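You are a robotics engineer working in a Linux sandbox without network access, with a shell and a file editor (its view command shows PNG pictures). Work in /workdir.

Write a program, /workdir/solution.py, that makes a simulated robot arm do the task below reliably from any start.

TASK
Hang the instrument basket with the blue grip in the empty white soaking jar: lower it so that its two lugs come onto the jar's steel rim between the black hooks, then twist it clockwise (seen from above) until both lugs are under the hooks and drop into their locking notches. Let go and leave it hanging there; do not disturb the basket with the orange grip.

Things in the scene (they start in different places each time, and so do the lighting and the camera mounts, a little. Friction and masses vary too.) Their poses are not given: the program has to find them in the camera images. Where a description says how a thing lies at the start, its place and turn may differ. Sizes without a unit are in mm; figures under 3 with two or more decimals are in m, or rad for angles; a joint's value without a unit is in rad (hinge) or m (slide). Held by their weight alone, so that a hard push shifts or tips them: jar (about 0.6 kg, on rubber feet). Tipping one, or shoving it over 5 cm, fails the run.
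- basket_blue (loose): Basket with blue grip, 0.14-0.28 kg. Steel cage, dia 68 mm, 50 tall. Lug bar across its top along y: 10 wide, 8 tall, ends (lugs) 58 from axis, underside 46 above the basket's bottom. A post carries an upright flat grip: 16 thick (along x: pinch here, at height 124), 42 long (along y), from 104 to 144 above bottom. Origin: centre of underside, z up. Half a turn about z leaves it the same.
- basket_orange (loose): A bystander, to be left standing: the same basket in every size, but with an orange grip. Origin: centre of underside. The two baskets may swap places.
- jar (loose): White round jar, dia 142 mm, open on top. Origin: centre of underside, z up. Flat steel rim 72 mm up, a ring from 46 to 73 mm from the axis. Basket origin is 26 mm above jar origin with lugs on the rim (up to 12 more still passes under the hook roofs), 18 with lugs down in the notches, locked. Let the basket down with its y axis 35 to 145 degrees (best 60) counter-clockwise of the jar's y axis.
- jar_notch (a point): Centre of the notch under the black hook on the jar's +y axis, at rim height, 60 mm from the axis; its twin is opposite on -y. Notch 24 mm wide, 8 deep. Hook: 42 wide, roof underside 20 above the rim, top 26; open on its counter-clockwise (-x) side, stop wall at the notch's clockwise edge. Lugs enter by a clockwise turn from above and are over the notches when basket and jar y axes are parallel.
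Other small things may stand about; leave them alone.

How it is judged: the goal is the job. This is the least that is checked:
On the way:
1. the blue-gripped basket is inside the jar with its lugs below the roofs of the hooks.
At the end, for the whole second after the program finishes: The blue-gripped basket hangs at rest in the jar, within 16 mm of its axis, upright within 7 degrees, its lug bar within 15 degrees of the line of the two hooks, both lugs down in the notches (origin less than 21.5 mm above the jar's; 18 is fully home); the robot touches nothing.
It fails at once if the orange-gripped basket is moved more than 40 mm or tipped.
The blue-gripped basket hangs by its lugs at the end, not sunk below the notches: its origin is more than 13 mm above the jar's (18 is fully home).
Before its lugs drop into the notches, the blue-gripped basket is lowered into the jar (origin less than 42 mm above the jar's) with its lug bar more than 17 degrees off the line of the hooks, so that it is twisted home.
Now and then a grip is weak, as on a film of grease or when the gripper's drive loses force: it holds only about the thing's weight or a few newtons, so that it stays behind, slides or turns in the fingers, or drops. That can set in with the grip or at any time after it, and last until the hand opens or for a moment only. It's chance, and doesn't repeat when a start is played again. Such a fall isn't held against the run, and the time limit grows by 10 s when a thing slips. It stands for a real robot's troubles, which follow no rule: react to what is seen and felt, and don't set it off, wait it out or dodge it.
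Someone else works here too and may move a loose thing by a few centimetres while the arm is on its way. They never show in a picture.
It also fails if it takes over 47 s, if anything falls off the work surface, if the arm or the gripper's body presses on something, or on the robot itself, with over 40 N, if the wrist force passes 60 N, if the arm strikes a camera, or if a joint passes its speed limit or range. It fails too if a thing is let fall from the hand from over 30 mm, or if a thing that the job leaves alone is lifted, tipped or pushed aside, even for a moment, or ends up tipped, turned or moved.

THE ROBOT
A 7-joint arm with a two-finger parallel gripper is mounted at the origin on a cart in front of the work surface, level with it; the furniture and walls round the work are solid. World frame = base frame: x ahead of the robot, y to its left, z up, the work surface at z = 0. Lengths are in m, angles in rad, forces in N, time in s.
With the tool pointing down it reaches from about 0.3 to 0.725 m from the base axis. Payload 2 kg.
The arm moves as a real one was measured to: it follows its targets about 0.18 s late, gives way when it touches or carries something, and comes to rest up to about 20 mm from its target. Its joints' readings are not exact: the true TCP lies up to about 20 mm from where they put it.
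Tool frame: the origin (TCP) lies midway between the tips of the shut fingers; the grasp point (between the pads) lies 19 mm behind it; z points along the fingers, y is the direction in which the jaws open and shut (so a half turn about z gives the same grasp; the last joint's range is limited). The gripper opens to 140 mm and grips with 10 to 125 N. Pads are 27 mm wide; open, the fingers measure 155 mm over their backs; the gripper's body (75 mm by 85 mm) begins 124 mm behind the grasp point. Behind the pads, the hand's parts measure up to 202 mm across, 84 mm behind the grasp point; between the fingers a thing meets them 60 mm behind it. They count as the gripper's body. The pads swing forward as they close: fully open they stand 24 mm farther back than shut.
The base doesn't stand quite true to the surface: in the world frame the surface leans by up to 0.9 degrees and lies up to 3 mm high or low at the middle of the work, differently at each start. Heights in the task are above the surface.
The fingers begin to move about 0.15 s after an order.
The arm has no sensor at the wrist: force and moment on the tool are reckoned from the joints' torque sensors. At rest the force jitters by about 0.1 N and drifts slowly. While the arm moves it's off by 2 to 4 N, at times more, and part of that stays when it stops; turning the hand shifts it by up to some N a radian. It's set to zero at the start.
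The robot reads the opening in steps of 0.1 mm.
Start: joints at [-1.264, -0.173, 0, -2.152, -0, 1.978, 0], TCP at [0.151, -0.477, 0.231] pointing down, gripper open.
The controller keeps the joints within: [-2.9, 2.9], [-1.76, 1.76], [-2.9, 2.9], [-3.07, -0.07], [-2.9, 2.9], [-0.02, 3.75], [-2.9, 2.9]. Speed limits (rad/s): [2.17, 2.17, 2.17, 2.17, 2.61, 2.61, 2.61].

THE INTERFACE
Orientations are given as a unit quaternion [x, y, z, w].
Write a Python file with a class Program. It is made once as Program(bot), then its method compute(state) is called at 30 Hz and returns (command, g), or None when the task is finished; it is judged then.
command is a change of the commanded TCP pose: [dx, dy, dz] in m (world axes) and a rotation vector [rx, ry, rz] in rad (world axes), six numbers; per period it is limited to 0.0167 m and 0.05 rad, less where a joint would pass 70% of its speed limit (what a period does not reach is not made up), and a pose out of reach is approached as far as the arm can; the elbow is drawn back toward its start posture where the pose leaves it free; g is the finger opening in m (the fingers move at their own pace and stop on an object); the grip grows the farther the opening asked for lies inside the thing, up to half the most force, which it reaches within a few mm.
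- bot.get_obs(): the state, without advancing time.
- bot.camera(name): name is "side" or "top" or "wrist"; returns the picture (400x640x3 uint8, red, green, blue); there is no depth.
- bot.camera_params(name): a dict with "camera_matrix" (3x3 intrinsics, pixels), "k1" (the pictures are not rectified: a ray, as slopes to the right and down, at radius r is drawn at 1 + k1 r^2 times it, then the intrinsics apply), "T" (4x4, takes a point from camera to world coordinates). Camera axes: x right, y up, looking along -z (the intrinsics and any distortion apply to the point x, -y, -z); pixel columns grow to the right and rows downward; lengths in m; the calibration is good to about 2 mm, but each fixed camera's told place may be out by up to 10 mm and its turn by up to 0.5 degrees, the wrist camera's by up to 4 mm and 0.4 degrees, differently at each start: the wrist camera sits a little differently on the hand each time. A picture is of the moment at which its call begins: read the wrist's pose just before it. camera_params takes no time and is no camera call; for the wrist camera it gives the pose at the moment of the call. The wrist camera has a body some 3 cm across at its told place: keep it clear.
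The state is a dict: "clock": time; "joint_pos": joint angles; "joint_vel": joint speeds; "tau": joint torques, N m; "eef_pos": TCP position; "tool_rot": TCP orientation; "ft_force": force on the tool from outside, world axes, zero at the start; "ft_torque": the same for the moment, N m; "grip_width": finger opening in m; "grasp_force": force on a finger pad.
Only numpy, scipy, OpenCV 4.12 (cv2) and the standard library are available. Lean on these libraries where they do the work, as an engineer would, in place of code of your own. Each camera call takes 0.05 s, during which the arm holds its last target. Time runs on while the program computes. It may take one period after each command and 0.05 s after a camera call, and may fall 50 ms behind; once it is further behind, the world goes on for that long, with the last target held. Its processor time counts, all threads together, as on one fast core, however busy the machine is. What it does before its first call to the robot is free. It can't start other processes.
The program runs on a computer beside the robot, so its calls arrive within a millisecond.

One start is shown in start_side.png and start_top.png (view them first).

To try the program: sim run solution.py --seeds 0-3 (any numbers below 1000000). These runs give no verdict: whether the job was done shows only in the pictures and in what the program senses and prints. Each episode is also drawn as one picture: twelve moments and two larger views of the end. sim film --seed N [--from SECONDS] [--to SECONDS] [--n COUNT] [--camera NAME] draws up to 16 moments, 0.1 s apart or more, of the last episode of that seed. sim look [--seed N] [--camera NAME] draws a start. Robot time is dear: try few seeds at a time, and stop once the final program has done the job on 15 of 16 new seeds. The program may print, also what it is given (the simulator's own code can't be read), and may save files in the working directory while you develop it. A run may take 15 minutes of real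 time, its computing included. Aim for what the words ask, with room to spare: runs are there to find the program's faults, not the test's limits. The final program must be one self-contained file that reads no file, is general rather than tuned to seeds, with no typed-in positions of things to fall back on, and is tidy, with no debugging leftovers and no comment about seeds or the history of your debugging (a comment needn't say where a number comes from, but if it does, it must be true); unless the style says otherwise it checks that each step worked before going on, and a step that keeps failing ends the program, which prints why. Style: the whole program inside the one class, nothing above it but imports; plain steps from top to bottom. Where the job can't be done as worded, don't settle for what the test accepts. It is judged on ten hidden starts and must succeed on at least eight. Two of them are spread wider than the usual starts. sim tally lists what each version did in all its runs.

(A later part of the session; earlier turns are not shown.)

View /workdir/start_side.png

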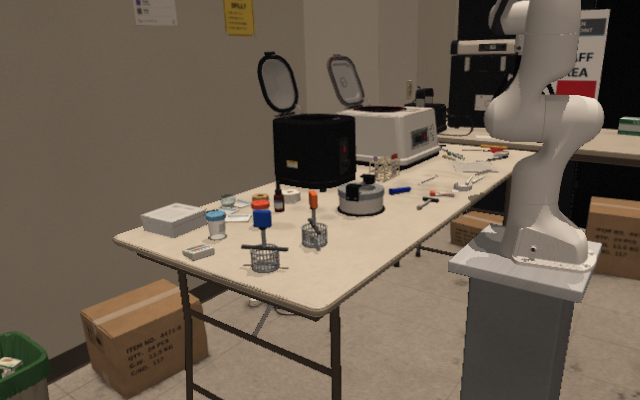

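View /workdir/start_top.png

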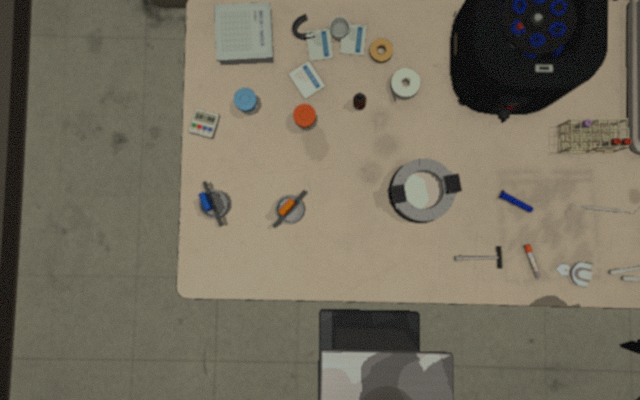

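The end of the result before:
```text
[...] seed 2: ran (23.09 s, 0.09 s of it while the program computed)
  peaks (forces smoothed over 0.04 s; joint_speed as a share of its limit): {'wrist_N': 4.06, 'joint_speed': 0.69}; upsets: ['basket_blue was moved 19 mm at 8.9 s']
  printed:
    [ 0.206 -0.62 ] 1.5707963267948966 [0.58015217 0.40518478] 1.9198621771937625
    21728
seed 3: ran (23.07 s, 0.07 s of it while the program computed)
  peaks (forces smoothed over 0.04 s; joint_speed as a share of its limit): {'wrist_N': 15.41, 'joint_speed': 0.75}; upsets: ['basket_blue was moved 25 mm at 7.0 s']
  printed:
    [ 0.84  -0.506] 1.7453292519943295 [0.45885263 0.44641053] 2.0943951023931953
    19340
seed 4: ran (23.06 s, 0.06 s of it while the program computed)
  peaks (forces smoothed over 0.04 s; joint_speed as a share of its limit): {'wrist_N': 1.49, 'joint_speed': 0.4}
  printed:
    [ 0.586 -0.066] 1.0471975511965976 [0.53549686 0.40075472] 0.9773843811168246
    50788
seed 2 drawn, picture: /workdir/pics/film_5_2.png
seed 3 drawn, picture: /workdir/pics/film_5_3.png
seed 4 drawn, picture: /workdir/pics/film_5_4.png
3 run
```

```bash
cd /workdir; python3 -c "
import cv2,numpy as np,pickle
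from scipy.spatial.transform import Rotation as R
np.set_printoptions(precision=1,suppress=True,linewidth=200)
log,sh=pickle.load(open('d/q_50788.pkl','rb'))
ims=[s['image'][...,::-1] for s in sh[1:]]
cv2.imwrite('m.png',np.vstack([np.hstack(ims[i*3:i*3+3]) for i in range(3)]))
for st,p,q in log[::6]:
  print('%.2f'%st['clock'],p*1e3,st['eef_pos']*1e3,(st['eef_pos']-p)*1e3,np.degrees((R.from_quat(st['tool_rot'])*R.from_quat(q).inv()).as_rotvec()),st['ft_force'],round(st['grip_width'],4))
"; python3 -c "import matplotlib"
```

View /workdir/m.png

```text
0.00 [ 150.9 -476.4  228.6] [ 150.9 -476.4  228.6] [0. 0. 0.] [0. 0. 0.] [0. 0. 0.] 0.1399
0.36 [ 159.7 -468.1  229.1] [ 150.9 -476.4  228.6] [-8.8 -8.3 -0.4] [ 0.3  0.1 -0.3] [ 0.  -0.2  0. ] 0.1399
0.56 [ 185.5 -443.8  230.3] [ 157.4 -472.8  227.5] [-28.1 -29.   -2.9] [ 0.4  0.2 -0.2] [-1.6  0.5 -0.8] 0.1399
0.76 [ 226.  -405.6  232.3] [ 186.4 -452.8  226.1] [-39.6 -47.2  -6.2] [ 0.5  0.4 -0.3] [ 1.3 -0.2 -1.4] 0.1399
0.96 [ 278.1 -356.4  234.9] [ 234.6 -414.6  228.8] [-43.5 -58.1  -6. ] [ 0.3  0.3 -0.4] [1.1 0.5 0.4] 0.1399
1.16 [ 337.5 -300.4  237.8] [ 291.7 -363.2  233. ] [-45.8 -62.8  -4.8] [-0.2 -0.  -0.5] [ 1.2 -0.7  0.6] 0.1399
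1.36 [ 399.4 -242.   240.8] [ 351.5 -303.4  235.8] [-47.9 -61.4  -5. ] [-0.7 -0.2 -0.6] [2.2 0.5 1.3] 0.1399
1.56 [ 458.8 -186.   243.8] [ 404.3 -239.7  237.1] [-54.5 -53.7  -6.6] [-1.3 -0.2 -0.6] [-0.2 -0.  -0.7] 0.1399
1.76 [ 510.9 -136.8  246.3] [ 459.2 -180.1  243.3] [-51.8 -43.3  -3. ] [-1.6 -1.  -0.5] [ 1.  -1.3  0. ] 0.1399
1.96 [551.5 -98.6 248.3] [ 509.3 -130.6  246.7] [-42.1 -32.1  -1.6] [-1.3 -1.6 -0.3] [1.  1.  0.3] 0.1399
2.16 [577.2 -74.3 249.6] [548.4 -94.5 247.2] [-28.7 -20.2  -2.3] [-0.9 -1.6  0.2] [0.6 2.3 0.8] 0.1399
2.36 [586. -66. 250.] [575.  -71.2 246.4] [-11.   -5.2  -3.6] [-0.4 -1.3  0.7] [2.3 1.4 1. ] 0.1399
2.56 [586. -66. 250.] [586.1 -63.3 245.2] [ 0.1  2.7 -4.8] [ 0.1 -1.1  1. ] [ 1.6  1.4 -0.2] 0.1399
2.76 [586. -66. 250.] [587.3 -66.1 245.5] [ 1.3 -0.1 -4.5] [ 0.1 -1.1  0.7] [0.3 2.3 0.4] 0.1399
2.96 [586. -66. 250.] [587.6 -66.9 245.9] [ 1.6 -0.9 -4.1] [-0.  -1.   0.6] [1.  2.1 0.6] 0.1399
3.16 [586. -66. 250.] [587.8 -67.1 245.6] [ 1.8 -1.1 -4.4] [-0.1 -1.   0.6] [0.5 2.  0.8] 0.1399
3.36 [586. -66. 250.] [587.9 -67.6 245.5] [ 1.9 -1.6 -4.5] [-0.3 -1.   0.6] [1.3 1.8 1.2] 0.1399
3.61 [585.  -56.5 249.4] [588.1 -67.6 245.3] [  3.1 -11.   -4.1] [-0.4 -1.  -1.7] [2.5 1.3 1. ] 0.1301
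3.81 [582.  -29.  247.6] [589.  -57.  245.1] [  7.  -28.1  -2.5] [-0.4 -0.9 -6.8] [ 1.1 -0.1  0.8] 0.0802
4.01 [577.3  14.5 244.8] [590.7 -27.8 244.8] [ 13.4 -42.3  -0. ] [ -0.3  -0.9 -10.7] [ 2.4 -1.7 -0.6] 0.07
4.21 [571.2  70.4 241.2] [588.1  17.3 241.3] [ 16.8 -53.1   0. ] [ -0.2  -0.5 -13.7] [ 4.6 -1.3  0.5] 0.07
4.41 [564.3 134.2 237.1] [579.6  76.4 237.5] [ 15.3 -57.7   0.3] [ -0.2  -0.  -15.7] [2.  0.2 0.2] 0.07
4.61 [557.2 200.6 232.9] [566.  142.2 236.5] [  8.8 -58.4   3.7] [ -0.1   0.1 -16.5] [ 3.9 -0.1  0.8] 0.07
4.81 [550.3 264.3 228.8] [546.9 207.  233.2] [ -3.4 -57.3   4.4] [ -0.    0.4 -16.1] [ 4.  -1.   0.2] 0.07
5.01 [544.2 320.2 225.2] [536.2 267.1 229.1] [ -8.  -53.1   3.9] [ -0.1   0.2 -14.4] [ 4.4  1.1 -1.6] 0.07
5.21 [539.5 363.7 222.4] [532.9 321.9 224.5] [ -6.6 -41.8   2.1] [  0.3  -0.3 -11.6] [5.8 0.9 1.3] 0.07
5.41 [536.5 391.3 220.6] [532.3 366.9 219.8] [ -4.2 -24.4  -0.9] [ 0.9 -0.7 -7.9] [5.  2.7 0.4] 0.07
5.61 [535.5 400.8 220. ] [530.1 395.9 216.6] [-5.4 -4.9 -3.4] [ 1.2 -0.5 -3.6] [ 4.   2.4 -1.1] 0.07
5.81 [535.5 400.8 220. ] [532.2 404.4 215.3] [-3.3  3.6 -4.7] [ 1.1 -0.5 -1.3] [ 4.2  2.4 -0.6] 0.07
6.01 [535.5 400.8 220. ] [536.7 401.6 215.5] [ 1.2  0.8 -4.5] [ 0.7 -0.8 -0.9] [ 4.2  1.9 -0.7] 0.07
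6.21 [535.5 400.8 220. ] [538.8 400.3 215.2] [ 3.3 -0.4 -4.8] [ 0.4 -1.1 -0.8] [ 4.9  1.6 -1. ] 0.07
6.41 [535.5 400.8 220. ] [539.  400.8 214.6] [ 3.5  0.1 -5.4] [ 0.3 -1.1 -0.8] [4.6 0.5 0. ] 0.07
6.61 [535.5 400.8 220. ] [539.3 401.1 214.1] [ 3.8  0.4 -5.9] [ 0.3 -1.  -0.8] [4.4 0.6 0.5] 0.07
6.86 [533.6 400.5 222.9] [539.2 401.3 214.1] [ 5.6  0.8 -8.8] [ 0.4 -1.4 -1.1] [5.3 0.3 0.2] 0.07
7.06 [532.2 400.4 225.3] [537.4 400.7 216.7] [ 5.2  0.3 -8.6] [ 0.4 -1.3 -1. ] [5.7 0.  0.1] 0.07
7.26 [531.6 400.4 226.3] [536.2 400.6 219.6] [ 4.6  0.2 -6.6] [ 0.3 -1.2 -0.9] [6.6 0.5 0.2] 0.07
7.46 [531.4 400.5 226.1] [535.7 400.8 220.8] [ 4.3  0.3 -5.4] [ 0.3 -1.2 -0.8] [ 6.8  1.1 -0.3] 0.07
7.66 [531.3 400.4 225.8] [535.5 400.8 220.5] [ 4.2  0.4 -5.2] [ 0.3 -1.1 -0.8] [ 6.6  1.1 -0.7] 0.07
7.86 [531.3 400.4 225.6] [535.4 400.7 220. ] [ 4.1  0.3 -5.6] [ 0.2 -1.1 -0.8] [ 7.2  1.4 -1.1] 0.07
8.06 [531.4 400.4 225.7] [535.4 400.7 219.7] [ 4.1  0.3 -6. ] [ 0.2 -1.  -0.8] [ 7.2  1.8 -1.1] 0.07
8.31 [531.4 400.4 224.1] [535.5 400.8 219.5] [ 4.1  0.4 -4.5] [-0.1  0.1 -0.8] [ 7.2  1.9 -0.8] 0.07
8.51 [531.4 400.4 211.9] [535.  401.2 219.1] [3.6 0.7 7.2] [-0.3 -0.  -0.5] [ 7.4  2.6 -0.8] 0.07
8.71 [531.4 400.4 194.7] [533.  399.6 211.3] [ 1.6 -0.9 16.7] [-0.6  0.2 -0.2] [6.2 1.  0.5] 0.07
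8.91 [531.4 400.4 182.5] [532.1 398.1 195.1] [ 0.7 -2.3 12.6] [-0.6  0.2 -0.1] [5.6 0.2 1.8] 0.07
9.11 [531.4 400.4 180.8] [531.3 397.2 182. ] [-0.1 -3.3  1.3] [-0.8  0.4 -0.1] [5.4 1.  0.6] 0.07
9.31 [531.4 400.4 180.8] [531.  397.  179.7] [-0.4 -3.5 -1.1] [-0.8  0.4 -0.2] [4.8 1.5 1.8] 0.07
9.51 [531.4 400.4 180.8] [531.  397.2 179.6] [-0.4 -3.2 -1.2] [-0.8  0.4 -0.3] [4.7 1.6 2. ] 0.07
9.71 [531.4 400.4 180.8] [531.  397.3 179.5] [-0.4 -3.2 -1.3] [-0.8  0.4 -0.4] [5.1 1.2 1.9] 0.07
9.91 [531.4 400.4 180.8] [531.  397.3 179.4] [-0.4 -3.2 -1.4] [-0.8  0.4 -0.5] [5.2 1.1 1.8] 0.07
10.11 [532.5 401.3 179.7] [531.  397.3 179.3] [-1.4 -3.9 -0.5] [-1.   0.5 -0.7] [5.2 1.2 1.5] 0.07
10.31 [534.4 402.7 177.6] [532.3 398.6 179.5] [-2.1 -4.1  1.9] [-1.1  0.4 -0.9] [4.4 1.1 1.9] 0.07
10.51 [535.6 403.5 175.6] [533.9 399.5 178.6] [-1.6 -4.   3. ] [-1.   0.3 -0.9] [3.7 0.9 2.3] 0.07
10.71 [536.2 404.  174.2] [534.7 399.8 176.8] [-1.5 -4.3  2.6] [-0.8  0.3 -0.9] [3.7 1.5 1.3] 0.07
10.91 [536.5 404.4 173.7] [535.  400.2 175.3] [-1.4 -4.2  1.6] [-0.8  0.3 -0.8] [3.4 2.  1.6] 0.07
11.11 [536.7 404.6 173.7] [535.1 400.5 174.6] [-1.6 -4.1  0.9] [-0.8  0.3 -0.7] [3.8 2.  1.4] 0.07
11.31 [536.9 404.7 173.9] [535.  400.6 174.5] [-1.8 -4.1  0.6] [-0.8  0.3 -0.7] [3.7 2.2 1.5] 0.07
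11.51 [537.1 404.8 174.2] [535.1 400.5 174.5] [-2.  -4.3  0.3] [-0.8  0.3 -0.7] [3.6 2.3 1.6] 0.07
11.81 [536.9 404.2 183.8] [534.8 400.8 174.3] [-2.  -3.4 -9.5] [-0.1 -0.  -0.6] [4.3 2.3 1.4] 0.07
12.01 [536.3 402.8 207.1] [537.5 403.7 179.2] [  1.2   0.9 -27.9] [ 0.2 -0.5 -0.2] [ 4.7  1.8 -0.9] 0.07
12.21 [535.7 401.4 230.4] [540.8 404.2 198.3] [  5.1   2.9 -32.1] [ 0.2 -0.7 -0.1] [ 5.6  2.8 -1.2] 0.07
12.41 [535.5 400.8 240. ] [541.6 402.6 223.5] [  6.1   1.9 -16.5] [ 0.3 -0.9 -0.1] [5.1 3.4 0.6] 0.07
12.61 [536.5 391.3 239.6] [541.9 401.9 235.2] [ 5.4 10.6 -4.4] [ 0.4 -1.1  2.1] [ 4.6  3.  -0.2] 0.06
12.81 [539.5 363.7 238.4] [546.8 393.9 235. ] [ 7.3 30.2 -3.4] [ 0.2 -1.1  7.1] [4.7 1.8 0.3] 0.0163
13.01 [544.2 320.2 236.5] [552.5 366.2 232.6] [ 8.3 46.  -3.9] [-0.6 -0.6 11.1] [4.9 3.1 0.4] 0.016
13.21 [550.3 264.3 234.2] [556.5 318.1 232.5] [ 6.2 53.7 -1.6] [-1.3  0.3 14.2] [4.6 3.7 0.7] 0.016
13.41 [557.2 200.6 231.4] [563.6 257.5 232.4] [ 6.5 56.9  1. ] [-1.5  0.5 16.1] [ 2.8  1.9 -0.7] 0.016
13.61 [564.3 134.2 228.6] [569.2 189.9 230.2] [ 4.9 55.8  1.6] [-1.5  0.7 16.8] [5.2 1.6 0.5] 0.016
13.81 [571.2  70.4 225.8] [573.3 121.5 227.3] [ 2.1 51.   1.4] [-1.4  0.9 16.2] [ 5.5 -0.5  0.3] 0.016
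14.01 [577.3  14.5 223.5] [576.6  56.9 224.4] [-0.7 42.4  0.9] [-1.3  1.  14.5] [3.5 1.5 2.1] 0.016
14.21 [582.  -29.  221.6] [578.7   1.2 222.4] [-3.2 30.2  0.8] [-1.3  1.1 11.7] [ 3.5  1.7 -0.2] 0.016
14.41 [585.  -56.5 220.4] [578.3 -39.6 222.7] [-6.7 16.9  2.3] [-1.1  1.   8.1] [ 2.9  0.8 -1. ] 0.016
14.61 [586. -66. 220.] [577.2 -63.9 221.3] [-8.8  2.1  1.3] [-1.   0.9  3.9] [ 2.7 -0.2  1.2] 0.016
14.81 [586. -66. 220.] [576.7 -72.4 219.2] [-9.3 -6.4 -0.8] [-0.9  1.   1.5] [ 2.4 -0.2  0.8] 0.016
15.01 [586. -66. 220.] [577.1 -70.1 218.7] [-8.9 -4.1 -1.3] [-0.8  1.   1.2] [ 2.4 -0.7  0.2] 0.016
15.21 [586. -66. 220.] [577.3 -68.6 218.5] [-8.7 -2.6 -1.5] [-0.7  0.9  1.2] [ 2.9 -1.4  0.2] 0.016
15.41 [586. -66. 220.] [577.4 -68.7 218.2] [-8.6 -2.7 -1.8] [-0.6  0.9  1.2] [ 2.5 -1.3  0.4] 0.016
15.61 [586. -66. 220.] [577.4 -68.4 218. ] [-8.6 -2.4 -2. ] [-0.6  0.9  1.1] [ 2.7 -1.3  0.3] 0.016
15.86 [586.  -66.  212.4] [577.7 -68.  217.9] [-8.3 -2.   5.5] [-0.5  0.9  1.1] [ 2.3 -1.3  1.1] 0.016
16.06 [586.  -66.  192.4] [580.6 -68.4 213.7] [-5.4 -2.4 21.4] [-0.5  0.7  1.1] [ 2.  -0.3  1.5] 0.016
16.26 [586.  -66.  167.6] [583.5 -69.2 194.4] [-2.5 -3.2 26.7] [-0.7  0.6  1.1] [ 0.  -1.  -1.3] 0.016
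16.46 [586.  -66.  147.6] [583.7 -69.9 167.4] [-2.3 -3.9 19.7] [-0.8  0.8  1.1] [2.6 0.9 1.3] 0.016
16.66 [586. -66. 140.] [583.  -70.3 146.5] [-3.  -4.3  6.5] [-0.9  1.   1.1] [ 2.8  1.6 -0.2] 0.016
16.86 [586. -66. 140.] [582.5 -70.2 139.1] [-3.5 -4.2 -0.9] [-0.9  1.1  1.2] [ 2.1  0.1 -0. ] 0.016
17.06 [586. -66. 140.] [582.8 -69.9 139. ] [-3.2 -3.9 -1. ] [-0.8  1.1  1.2] [1.4 0.2 0.4] 0.016
17.26 [586. -66. 140.] [582.9 -69.5 138.9] [-3.1 -3.5 -1.1] [-0.7  1.1  1.1] [ 1.3 -0.2  0.5] 0.016
17.46 [586. -66. 140.] [582.9 -69.2 138.8] [-3.1 -3.2 -1.2] [-0.6  1.1  1.1] [1.6 0.  0.6] 0.016
17.66 [586. -66. 140.] [583.  -68.8 138.7] [-3.  -2.8 -1.3] [-0.5  1.   1.1] [2.  0.5 0.6] 0.016
17.86 [587.4 -64.7 140.6] [583.7 -68.6 138.8] [-3.7 -3.9 -1.9] [-0.7  1.4  1.5] [1.7 0.7 0.8] 0.016
18.06 [588.  -63.5 141.1] [586.1 -68.4 139.3] [-2.  -4.9 -1.9] [-0.9  1.4  1.5] [1.4 0.  0.7] 0.016
18.26 [587.6 -62.4 141.4] [587.7 -68.2 139.2] [ 0.  -5.8 -2.2] [-1.1  1.3  1.4] [ 2.3 -0.6  0.3] 0.016
18.46 [586.7 -61.4 141.9] [588.  -67.8 138.5] [ 1.3 -6.4 -3.5] [-1.2  1.3  1.3] [ 2.6 -0.7  0.2] 0.016
18.66 [585.8 -60.7 142.8] [587.9 -67.1 137.9] [ 2.1 -6.5 -4.9] [-1.2  1.4  1.3] [ 2.  -1.1  0.1] 0.016
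18.86 [584.9 -60.3 143.8] [587.4 -66.5 138.4] [ 2.4 -6.3 -5.4] [-1.1  1.4  1.2] [ 1.9 -0.8  0.1] 0.016
19.06 [584.4 -60.1 144.3] [586.7 -66.1 139.6] [ 2.3 -6.  -4.8] [-1.1  1.3  1.2] [ 2.2 -0.9  0.3] 0.016
19.31 [584.3 -60.1 144.4] [586.  -65.6 140.4] [ 1.7 -5.5 -4. ] [ 0.1 -0.1  1.8] [ 2.  -1.1 -0.2] 0.016
19.51 [584.3 -60.1 144.4] [586.5 -61.2 140.4] [ 2.2 -1.1 -4. ] [ 0.1 -0.1  5.2] [2.2 0.8 0.8] 0.016
19.71 [584.3 -60.1 144.4] [586.6 -60.2 140.3] [ 2.3 -0.1 -4. ] [ 0.2 -0.1  9. ] [2.  1.2 0.4] 0.016
19.91 [584.3 -60.1 144.4] [586.6 -60.2 140.3] [ 2.3 -0.1 -4. ] [ 0.1 -0.1 11.5] [0.5 2.1 0.7] 0.016
20.11 [584.3 -60.1 144.4] [586.6 -60.2 140.3] [ 2.3 -0.1 -4. ] [ 0.1 -0.1 12.3] [ 1.8  1.4 -0.7] 0.016
20.31 [584.3 -60.1 144.4] [586.6 -60.  140.4] [ 2.3  0.1 -4. ] [ 0.1 -0.1 11. ] [ 2.7  0.7 -0.1] 0.016
20.51 [584.3 -60.1 144.4] [586.6 -60.  140.4] [ 2.3  0.1 -4. ] [ 0.1 -0.1  8.1] [2.2 2.9 0.9] 0.016
20.71 [584.3 -60.1 144.4] [586.6 -60.2 140.4] [ 2.3 -0.1 -4. ] [ 0.1 -0.1  3.8] [1.1 2.2 0.4] 0.016
20.91 [584.3 -60.1 144.4] [586.6 -60.2 140.4] [ 2.3 -0.1 -4. ] [ 0.1 -0.1  1.4] [0.5 1.9 0.8] 0.016
21.11 [584.3 -60.1 144.4] [586.6 -60.2 140.4] [ 2.3 -0.1 -4. ] [ 0.1 -0.1  1. ] [-0.2  2.2  0.9] 0.016
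21.31 [584.3 -60.1 144.4] [586.6 -60.2 140.4] [ 2.3 -0.1 -4. ] [ 0.1 -0.1  0.9] [-0.3  2.   1. ] 0.016
21.51 [584.3 -60.1 144.4] [586.6 -60.2 140.4] [ 2.3 -0.1 -4. ] [ 0.1 -0.1  0.9] [-0.4  2.3  1. ] 0.016
21.71 [584.3 -60.1 144.4] [586.6 -60.2 140.4] [ 2.3 -0.1 -4. ] [ 0.1 -0.1  0.9] [-0.3  2.3  1.2] 0.016
Traceback (most recent call last):
  File "<string>", line 1, in <module>
    import matplotlib
ModuleNotFoundError: No module named 'matplotlib'
```

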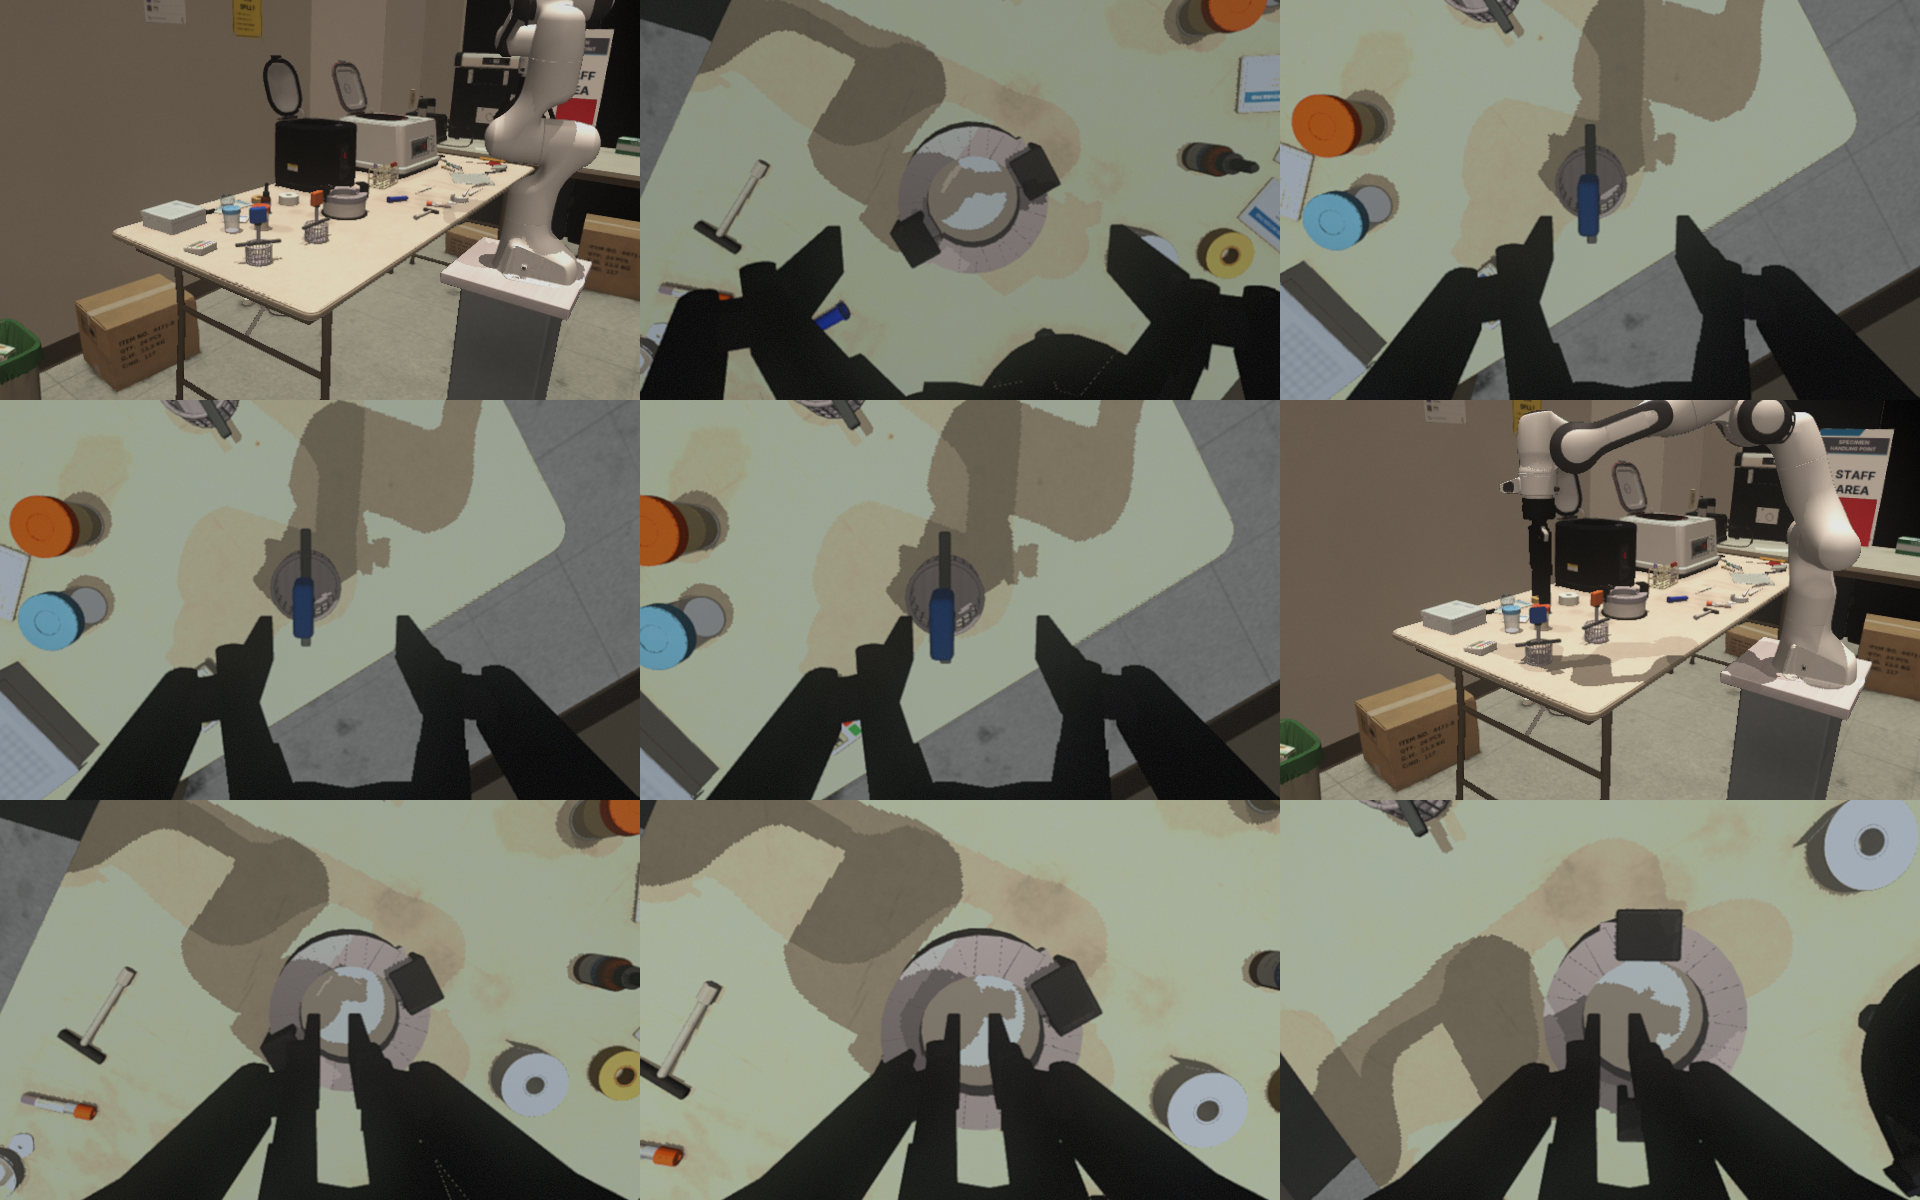

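```bash
cd /workdir; python3 -c "
import cv2,numpy as np,pickle
log,sh=pickle.load(open('d/q_50788.pkl','rb'))
_,s2=pickle.load(open('d/q_21728.pkl','rb'))
_,s3=pickle.load(open('d/q_19340.pkl','rb'))
ims=[cv2.resize((255*(s['image'][90:310,230:470,::-1]/255)**.7).astype('uint8'),None,fx=3,fy=3,interpolation=cv2.INTER_CUBIC) for s in [sh[2],sh[8],sh[9],sh[5],s2[5],s3[5]]]
cv2.imwrite('m.png',np.vstack([np.hstack(ims[i*3:i*3+3]) for i in range(2)]))
"
```

View /workdir/m.png

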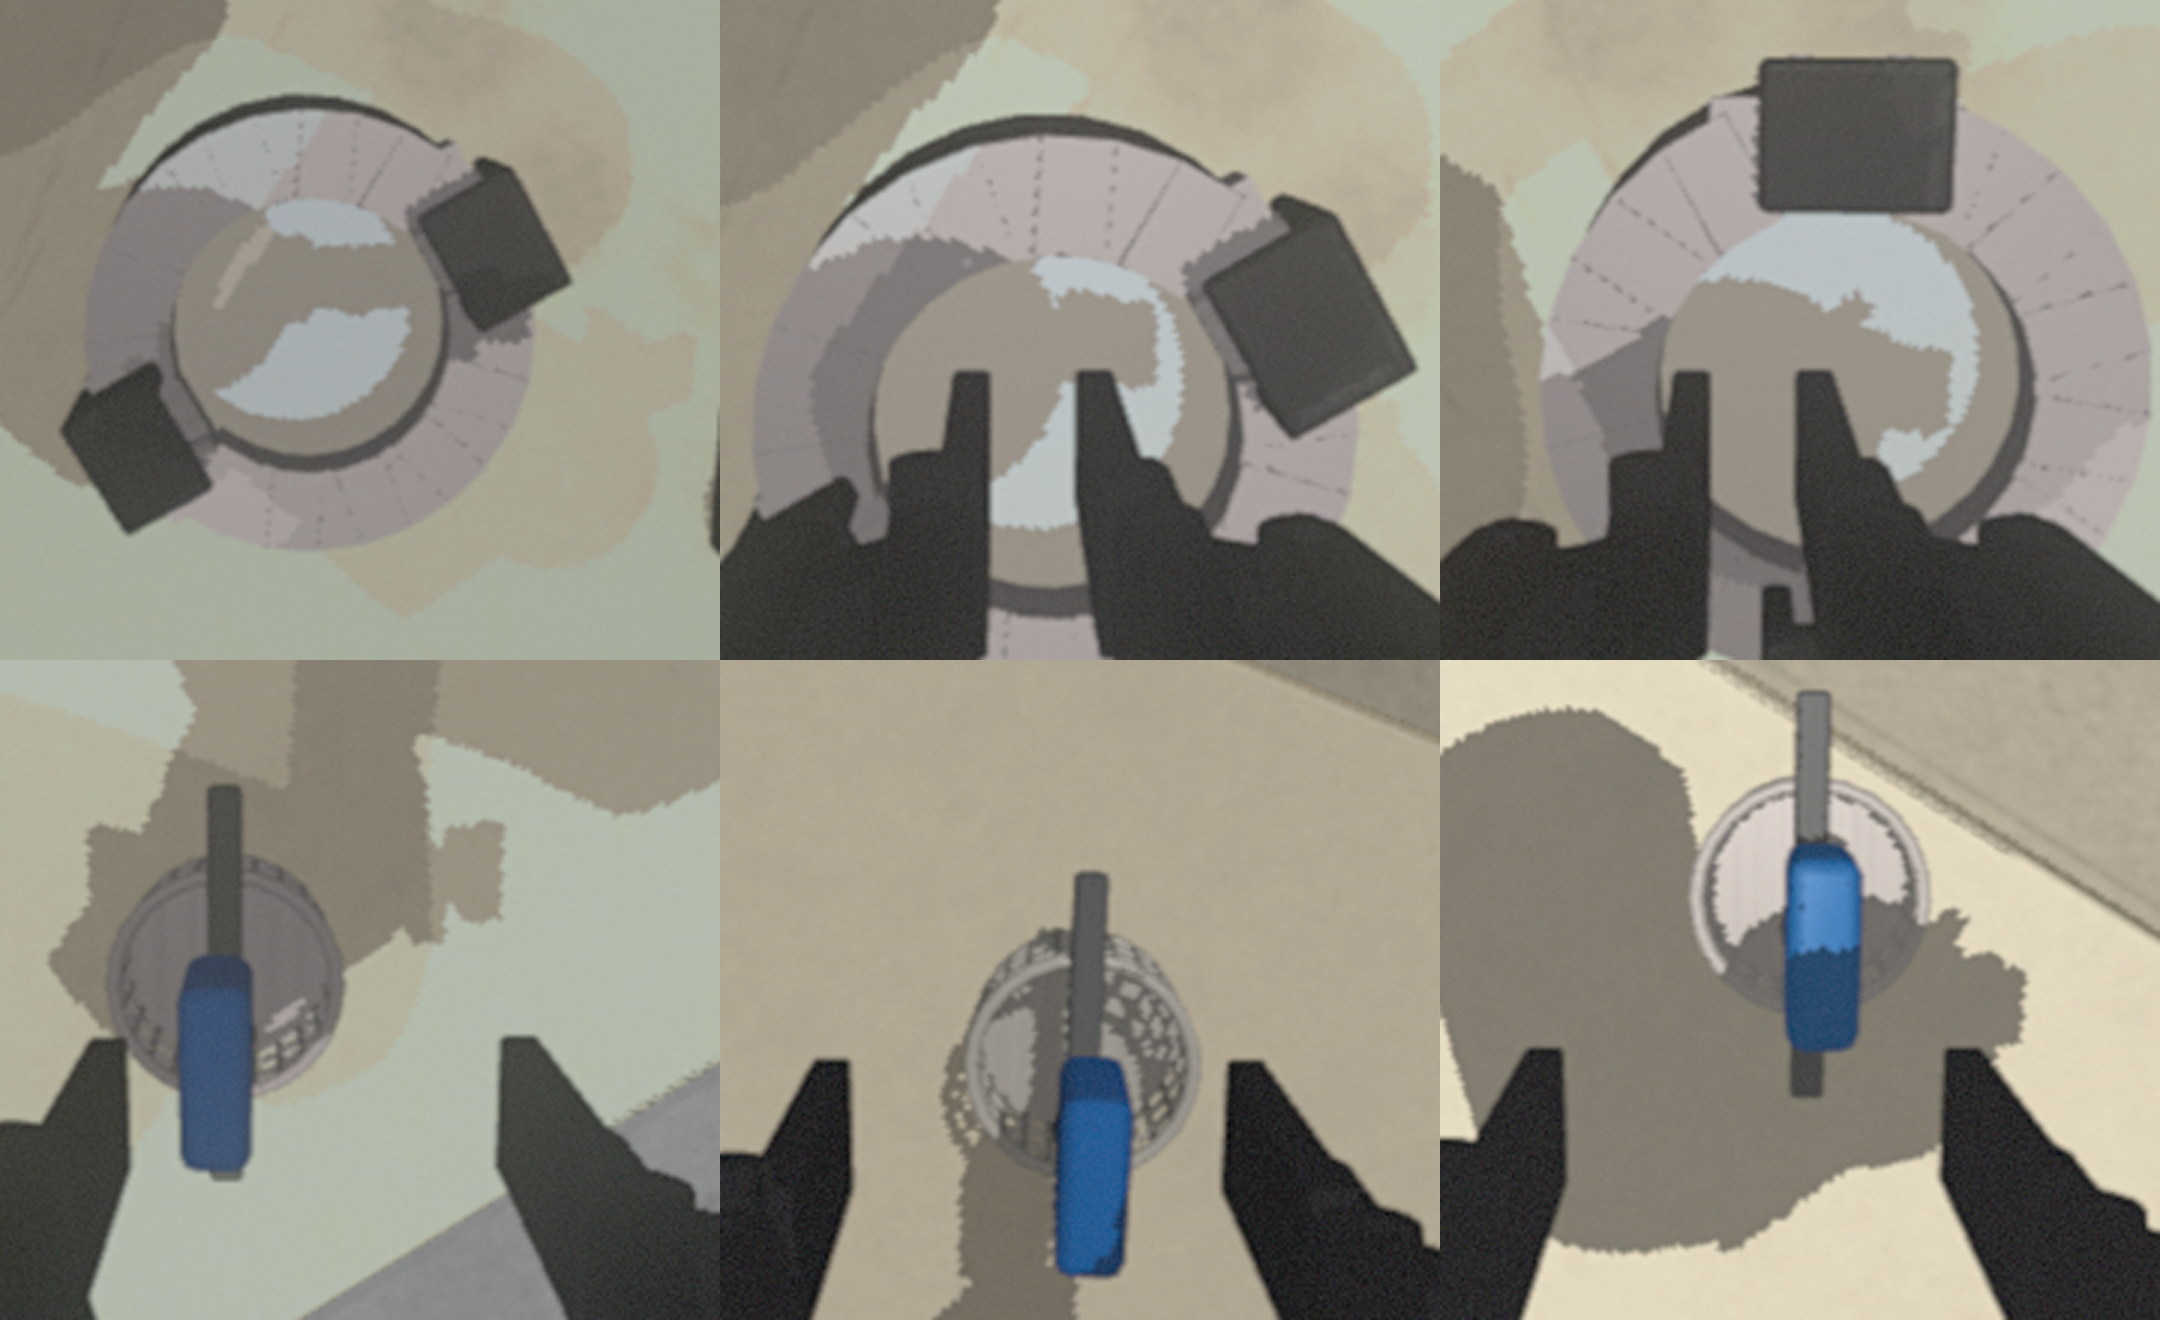

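```bash
cd /workdir; cat > vis.py <<'E'
import itertools
import cv2
import numpy as np
from scipy.optimize import least_squares
from scipy.spatial.transform import Rotation
class V:
    HOOK=(-.024,.018,.047,.080); GR=.003
    @staticmethod
    def pose(position, yaw=0.0):
        T=np.eye(4); T[:3,:3]=Rotation.from_euler('z',yaw).as_matrix(); T[:3,3]=position; return T
    @staticmethod
    def place(T,points): return points@T[:3,:3].T+T[:3,3]
    @staticmethod
    def box(xs,ys,zs): return np.array(list(itertools.product(xs,ys,zs)))
    @staticmethod
    def circle(r,z):
        a=np.linspace(0,2*np.pi,48,endpoint=False); return np.c_[r*np.cos(a),r*np.sin(a),np.full(48,z)]
    def jar_model(self):
        x0,x1,y0,y1=self.HOOK
        hook=[self.box((x0,x1),(y0,y1),(.092,.098)),self.box((x0,x1),(y1-.006,y1),(.055,.093)),self.box((x1-.006,x1),(y0,y1),(.072,.093))]
        return [('dark',p*[s,s,1]) for s in(1,-1) for p in hook]+[('ring',self.circle(.073,.072)),('ring',self.circle(.046,.072))]
    def basket_model(self):
        r=self.GR
        d=self.box(*[(-1,0,1)]*3); d=d[d.any(1)]; d=r*d/np.linalg.norm(d,axis=1,keepdims=True)
        g=(self.box((-.008+r,.008-r),(-.021+r,.021-r),(.104+r,.144-r))[:,None]+d).reshape(-1,3)
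        return [('blue',g),('dark',self.box((-.005,.005),(-.058,.058),(.046,.054)))]
    def finger_model(self,w):
        tip=-.024*(w/.14)**2.4; y=w/2
        parts=[('dark',self.box((-.0135,.0135),(y,y+.0075),(tip-.065,tip))),
          ('cover',self.box((-.016,.016),(y+.002,y+.024),(tip-.075,tip-.040))),
          ('cover',np.r_[self.box((-.016,.016),(y,y+.045),(tip-.058,)),self.box((-.022,.022),(.015,.095),(-.14,))])]
        return [(k,p*[1,s,1]) for s in(1,-1) for k,p in parts]
    @staticmethod
    def project(v,P):
        c=(P-v['T'][:3,3])@v['T'][:3,:3]; s=c[...,:2]*[1,-1]/-c[...,2:]
        s=s*(1+v['k1']*(s**2).sum(-1,keepdims=True)); K=v['camera_matrix']
        return s*[K[0,0],K[1,1]]+K[:2,2]
    @staticmethod
    def sample(im,px):
        px=px.astype(np.float32)
        return cv2.remap(im,px.reshape(len(px),-1,2),None,cv2.INTER_LINEAR,borderMode=cv2.BORDER_REPLICATE).reshape(px.shape[:-1]+im.shape[2:])
    def cover(self,v,model,T):
        m=np.zeros(v['image'].shape[:2],np.uint8)
        for k,p in model:
            if k!='ring':
                cv2.fillConvexPoly(m,cv2.convexHull(np.int32(16*self.project(v,self.place(T,p)))),255,shift=4)
        return m
    def outline(self,v,model,T,step=3):
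        P,N,K=[],[],[]
        for kind,p in model:
            px=self.project(v,self.place(T,p)); h=cv2.convexHull(np.float32(px),returnPoints=False)[:,0]; h=np.r_[h,h[0]]
            d=np.diff(px[h],axis=0); l=np.linalg.norm(d,axis=1); s=np.r_[0,l.cumsum()]
            at=np.arange(step/2,s[-1],step); i=np.searchsorted(s,at)-1
            P.append(np.stack([np.interp(at,s,c) for c in p[h].T],1)); N.append(d[i,::-1]*[1,-1]/l[i,None]); K+= [kind]*len(at)
        P,N,K=np.vstack(P),np.vstack(N),np.array(K)
        px=self.project(v,self.place(T,P))
        ok=(K=='blue')|((K!='cover')&(self.sample(self.cover(v,model,T),px+2*N)<128))
        return P[ok],N[ok],K[ok]
    def edges(self,v,px,N,K,reach):
        t=np.arange(-reach-1,reach+1.25,.5)
        prof=self.sample(v['f'],px[:,None]+t[:,None]*N[:,None])
        d=prof[:,4:]-prof[:,:-4]; t=t[2:-2]
        s=np.select([(K=='dark')[:,None],(K=='blue')[:,None]],[d.mean(2),d[...,0]-d[...,2]],np.abs(d).max(2))
        inner=prof[:,:-4].mean(2)+10
        peak=(s[:,1:-1]>=s[:,:-2])&(s[:,1:-1]>s[:,2:])
        q=(s/inner)[:,1:-1]*peak
        i=(q*(1-.5*(t[1:-1]/reach)**2)).argmax(1); r=np.arange(len(px))
        a,b,c=s[r,i],s[r,i+1],s[r,i+2]
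        off=t[i+1]+.25*(c-a)/np.maximum(2*b-a-c,1e-6)
        found=px+np.clip(off,-reach,reach)[:,None]*N
        return found,q[r,i]>np.where(K=='ring',.06,.15)
    def fit(self,v,model,T0,slack,reaches=(7,4,2.5,2.5)):
        def moved(x):
            D=np.eye(4); D[:3,3]=x[:3]; D[:3,:3]=cv2.Rodrigues(x[3:])[0]; return T0@D
        x=np.zeros(6); slack=np.array(slack)
        for reach in reaches:
            T=moved(x*slack); P,N,K=self.outline(v,model,T); px=self.project(v,self.place(T,P))
            found,ok=self.edges(v,px,N,K,reach); vis=self.sample(v['hidden'],px)==0
            ok&=vis&(self.sample(v['hidden'],found)==0)
            def res(x): return np.r_[((self.project(v,self.place(moved(x*slack),P[ok]))-found[ok])*N[ok]).sum(1),x]
            def rob(x):
                r=res(x); e=r[:-6]; return np.r_[2*e/(1+(e/(.25*reach))**2)**.4,r[-6:]]
            x=least_squares(rob,x,method='lm',max_nfev=60,ftol=1e-3).x
        e=res(x)[:-6]; self.dbg=(px[vis],found[ok],e)
        return moved(x*slack),(np.abs(e)<1).sum()/max(vis.sum(),30)
E
cat > t1.py <<'E'
from vis import *
import pickle
np.set_printoptions(precision=2,suppress=True,linewidth=200)
v_=V()
L={k:pickle.load(open(f'd/q_{k}.pkl','rb'))[1] for k in(50788,21728,19340)}
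def tool(s):
    T=np.eye(4);T[:3,:3]=Rotation.from_quat(s['st']['tool_rot']).as_matrix();T[:3,3]=s['st']['eef_pos'];return T
out=[]
def draw(s,x0=170,y0=90):
    im=(255*(s['image'][...,::-1]/255)**.7).astype('uint8');im[s['hidden']>0,2]+=40
    im=cv2.resize(im[y0:y0+220,x0:x0+320],None,fx=2,fy=2,interpolation=cv2.INTER_CUBIC)
    px,f,e=v_.dbg
    for p in px: cv2.circle(im,tuple(np.int32((p-[x0,y0]+.5)*2)),1,(255,255,255),-1)
    for p,ee in zip(f,e): cv2.circle(im,tuple(np.int32((p-[x0,y0]+.5)*2)),1,(0,255,0) if abs(ee)<1 else (0,0,255),-1)
    out.append(im)
def rep(T,q): print(T[:3,3]*1e3,Rotation.from_matrix(T[:3,:3]).as_euler('xyz',degrees=True),round(q,2),np.median(abs(v_.dbg[2])).round(2))
for k,sh in L.items():
    for s in sh:
        s['f']=s['image'].astype('f'); s['hidden']=np.zeros((400,640),'uint8')
    for i in (2,4,8):
        s=sh[i];T,q=v_.fit(s,v_.finger_model(s['st']['grip_width']),tool(s),[.004]*3+[1e-4]*3,(12,7,4,2.5)); rep(np.linalg.inv(tool(s))@T,q)
        if k==50788: draw(s)
    for s in sh: s['hidden']=cv2.dilate(v_.cover(s,v_.finger_model(s['st']['grip_width']),tool(s)),np.ones((7,7),'uint8'))
sh=L[50788]
Ts={}
for i in(2,7,8,9):
    T,q=v_.fit(sh[i],v_.jar_model(),v_.pose([.586,-.066,0],1.047-np.pi/2),[.02]*3+[.01,.01,.1],(20,12,7,4,2.5,2.5));rep(T,q);Ts[i]=T
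    if i!=7:draw(sh[i])
for k,yaw in((50788,.977),(21728,1.92),(19340,2.094)):
  for i in(3,4,5):
    s=L[k][i]; m=cv2.inRange(cv2.cvtColor(s['image'],cv2.COLOR_RGB2HSV),(100,100,35),(125,255,255)); m[:,:250]=0;m[:,420:]=0
    c=np.argwhere(m).mean(0)[::-1]; xy=least_squares(lambda x:v_.project(s,np.r_[x,.124])-c,s['st']['eef_pos'][:2]).x
    T,q=v_.fit(s,v_.basket_model(),v_.pose([*xy,0],yaw-np.pi/2),[.02]*3+[.01,.01,.1]);rep(T,q)
  draw(s)
cv2.imwrite('m.png',np.vstack([np.hstack(out[i*3:i*3+3]) for i in range(3)]))
from scipy.optimize import minimize
def cost(h):
    v_.HOOK=(h[0]/1e3,h[0]/1e3+.042,h[1]/1e3,h[2]/1e3);c=0
    for i in Ts:
        v_.fit(sh[i],v_.jar_model(),Ts[i],[.02]*3+[.01,.01,.1]); e=v_.dbg[2]; c+=(np.minimum(abs(e),1).sum()+len(v_.dbg[0])-len(e))/len(v_.dbg[0])
    return c
for x0 in(-26,-25,-24,-23,-22,-21,-20):
    print(x0,sorted((round(cost((x0,a,b)),3).item(),a,b) for a in(45,46,47,48,49) for b in(78,79,80,81,82))[:3])
E
python3 t1.py
```

View /workdir/m.png

```text
[-0.44 -0.55  4.  ] [-0. -0. -0.] 0.62 0.27
[-1.12 -0.59  2.52] [-0.  0. -0.] 0.59 0.65
[-1.61 -0.61  0.72] [-0.  0. -0.] 0.87 0.22
[ 3.78 -1.32  1.16] [ 0. -0.  0.] 0.69 0.31
[ 2.38 -1.43 -0.52] [-0.  0. -0.] 0.75 0.36
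[ 0.45 -1.09 -8.26] [ 0.  0. -0.] 0.78 0.18
[ 0.91 -0.58 -1.7 ] [ 0. -0.  0.] 0.67 0.23
[-0.4  -0.51 -2.5 ] [-0.  0. -0.] 0.61 0.69
[-1.16 -0.47 -5.53] [-0.  0. -0.] 0.8 0.3
[598.51 -80.35 -37.01] [ -0.72   1.03 -19.16] 0.29 0.47
[600.7  -76.63  -4.99] [  0.44  -0.36 -24.53] 0.36 0.67
[588.56 -65.76  -8.29] [  0.97  -0.1  -30.6 ] 0.19 0.92
[588.5  -70.8  -27.51] [ -0.03  -0.13 -25.63] 0.11 0.63
[558.25 390.95  -9.88] [ -1.06  -1.1  -34.41] 0.96 0.26
[558.99 391.96  -3.68] [  0.34  -1.26 -34.59] 0.96 0.31
[556.84 390.78  -6.01] [ -1.16  -1.27 -34.57] 0.97 0.27
/workdir/t1.py:32: RuntimeWarning: Mean of empty slice.
  c=np.argwhere(m).mean(0)[::-1]; xy=least_squares(lambda x:v_.project(s,np.r_[x,.124])-c,s['st']['eef_pos'][:2]).x
numpy/_core/_methods.py:136: RuntimeWarning: invalid value encountered in divide
  ret = um.true_divide(
Traceback (most recent call last):
  File "/workdir/t1.py", line 32, in <module>
    c=np.argwhere(m).mean(0)[::-1]; xy=least_squares(lambda x:v_.project(s,np.r_[x,.124])-c,s['st']['eef_pos'][:2]).x
                                       ~~~~~~~~~~~~~^^^^^^^^^^^^^^^^^^^^^^^^^^^^^^^^^^^^^^^^^^^^^^^^^^^^^^^^^^^^^^^
ValueError: Residuals are not finite in the initial point.
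```

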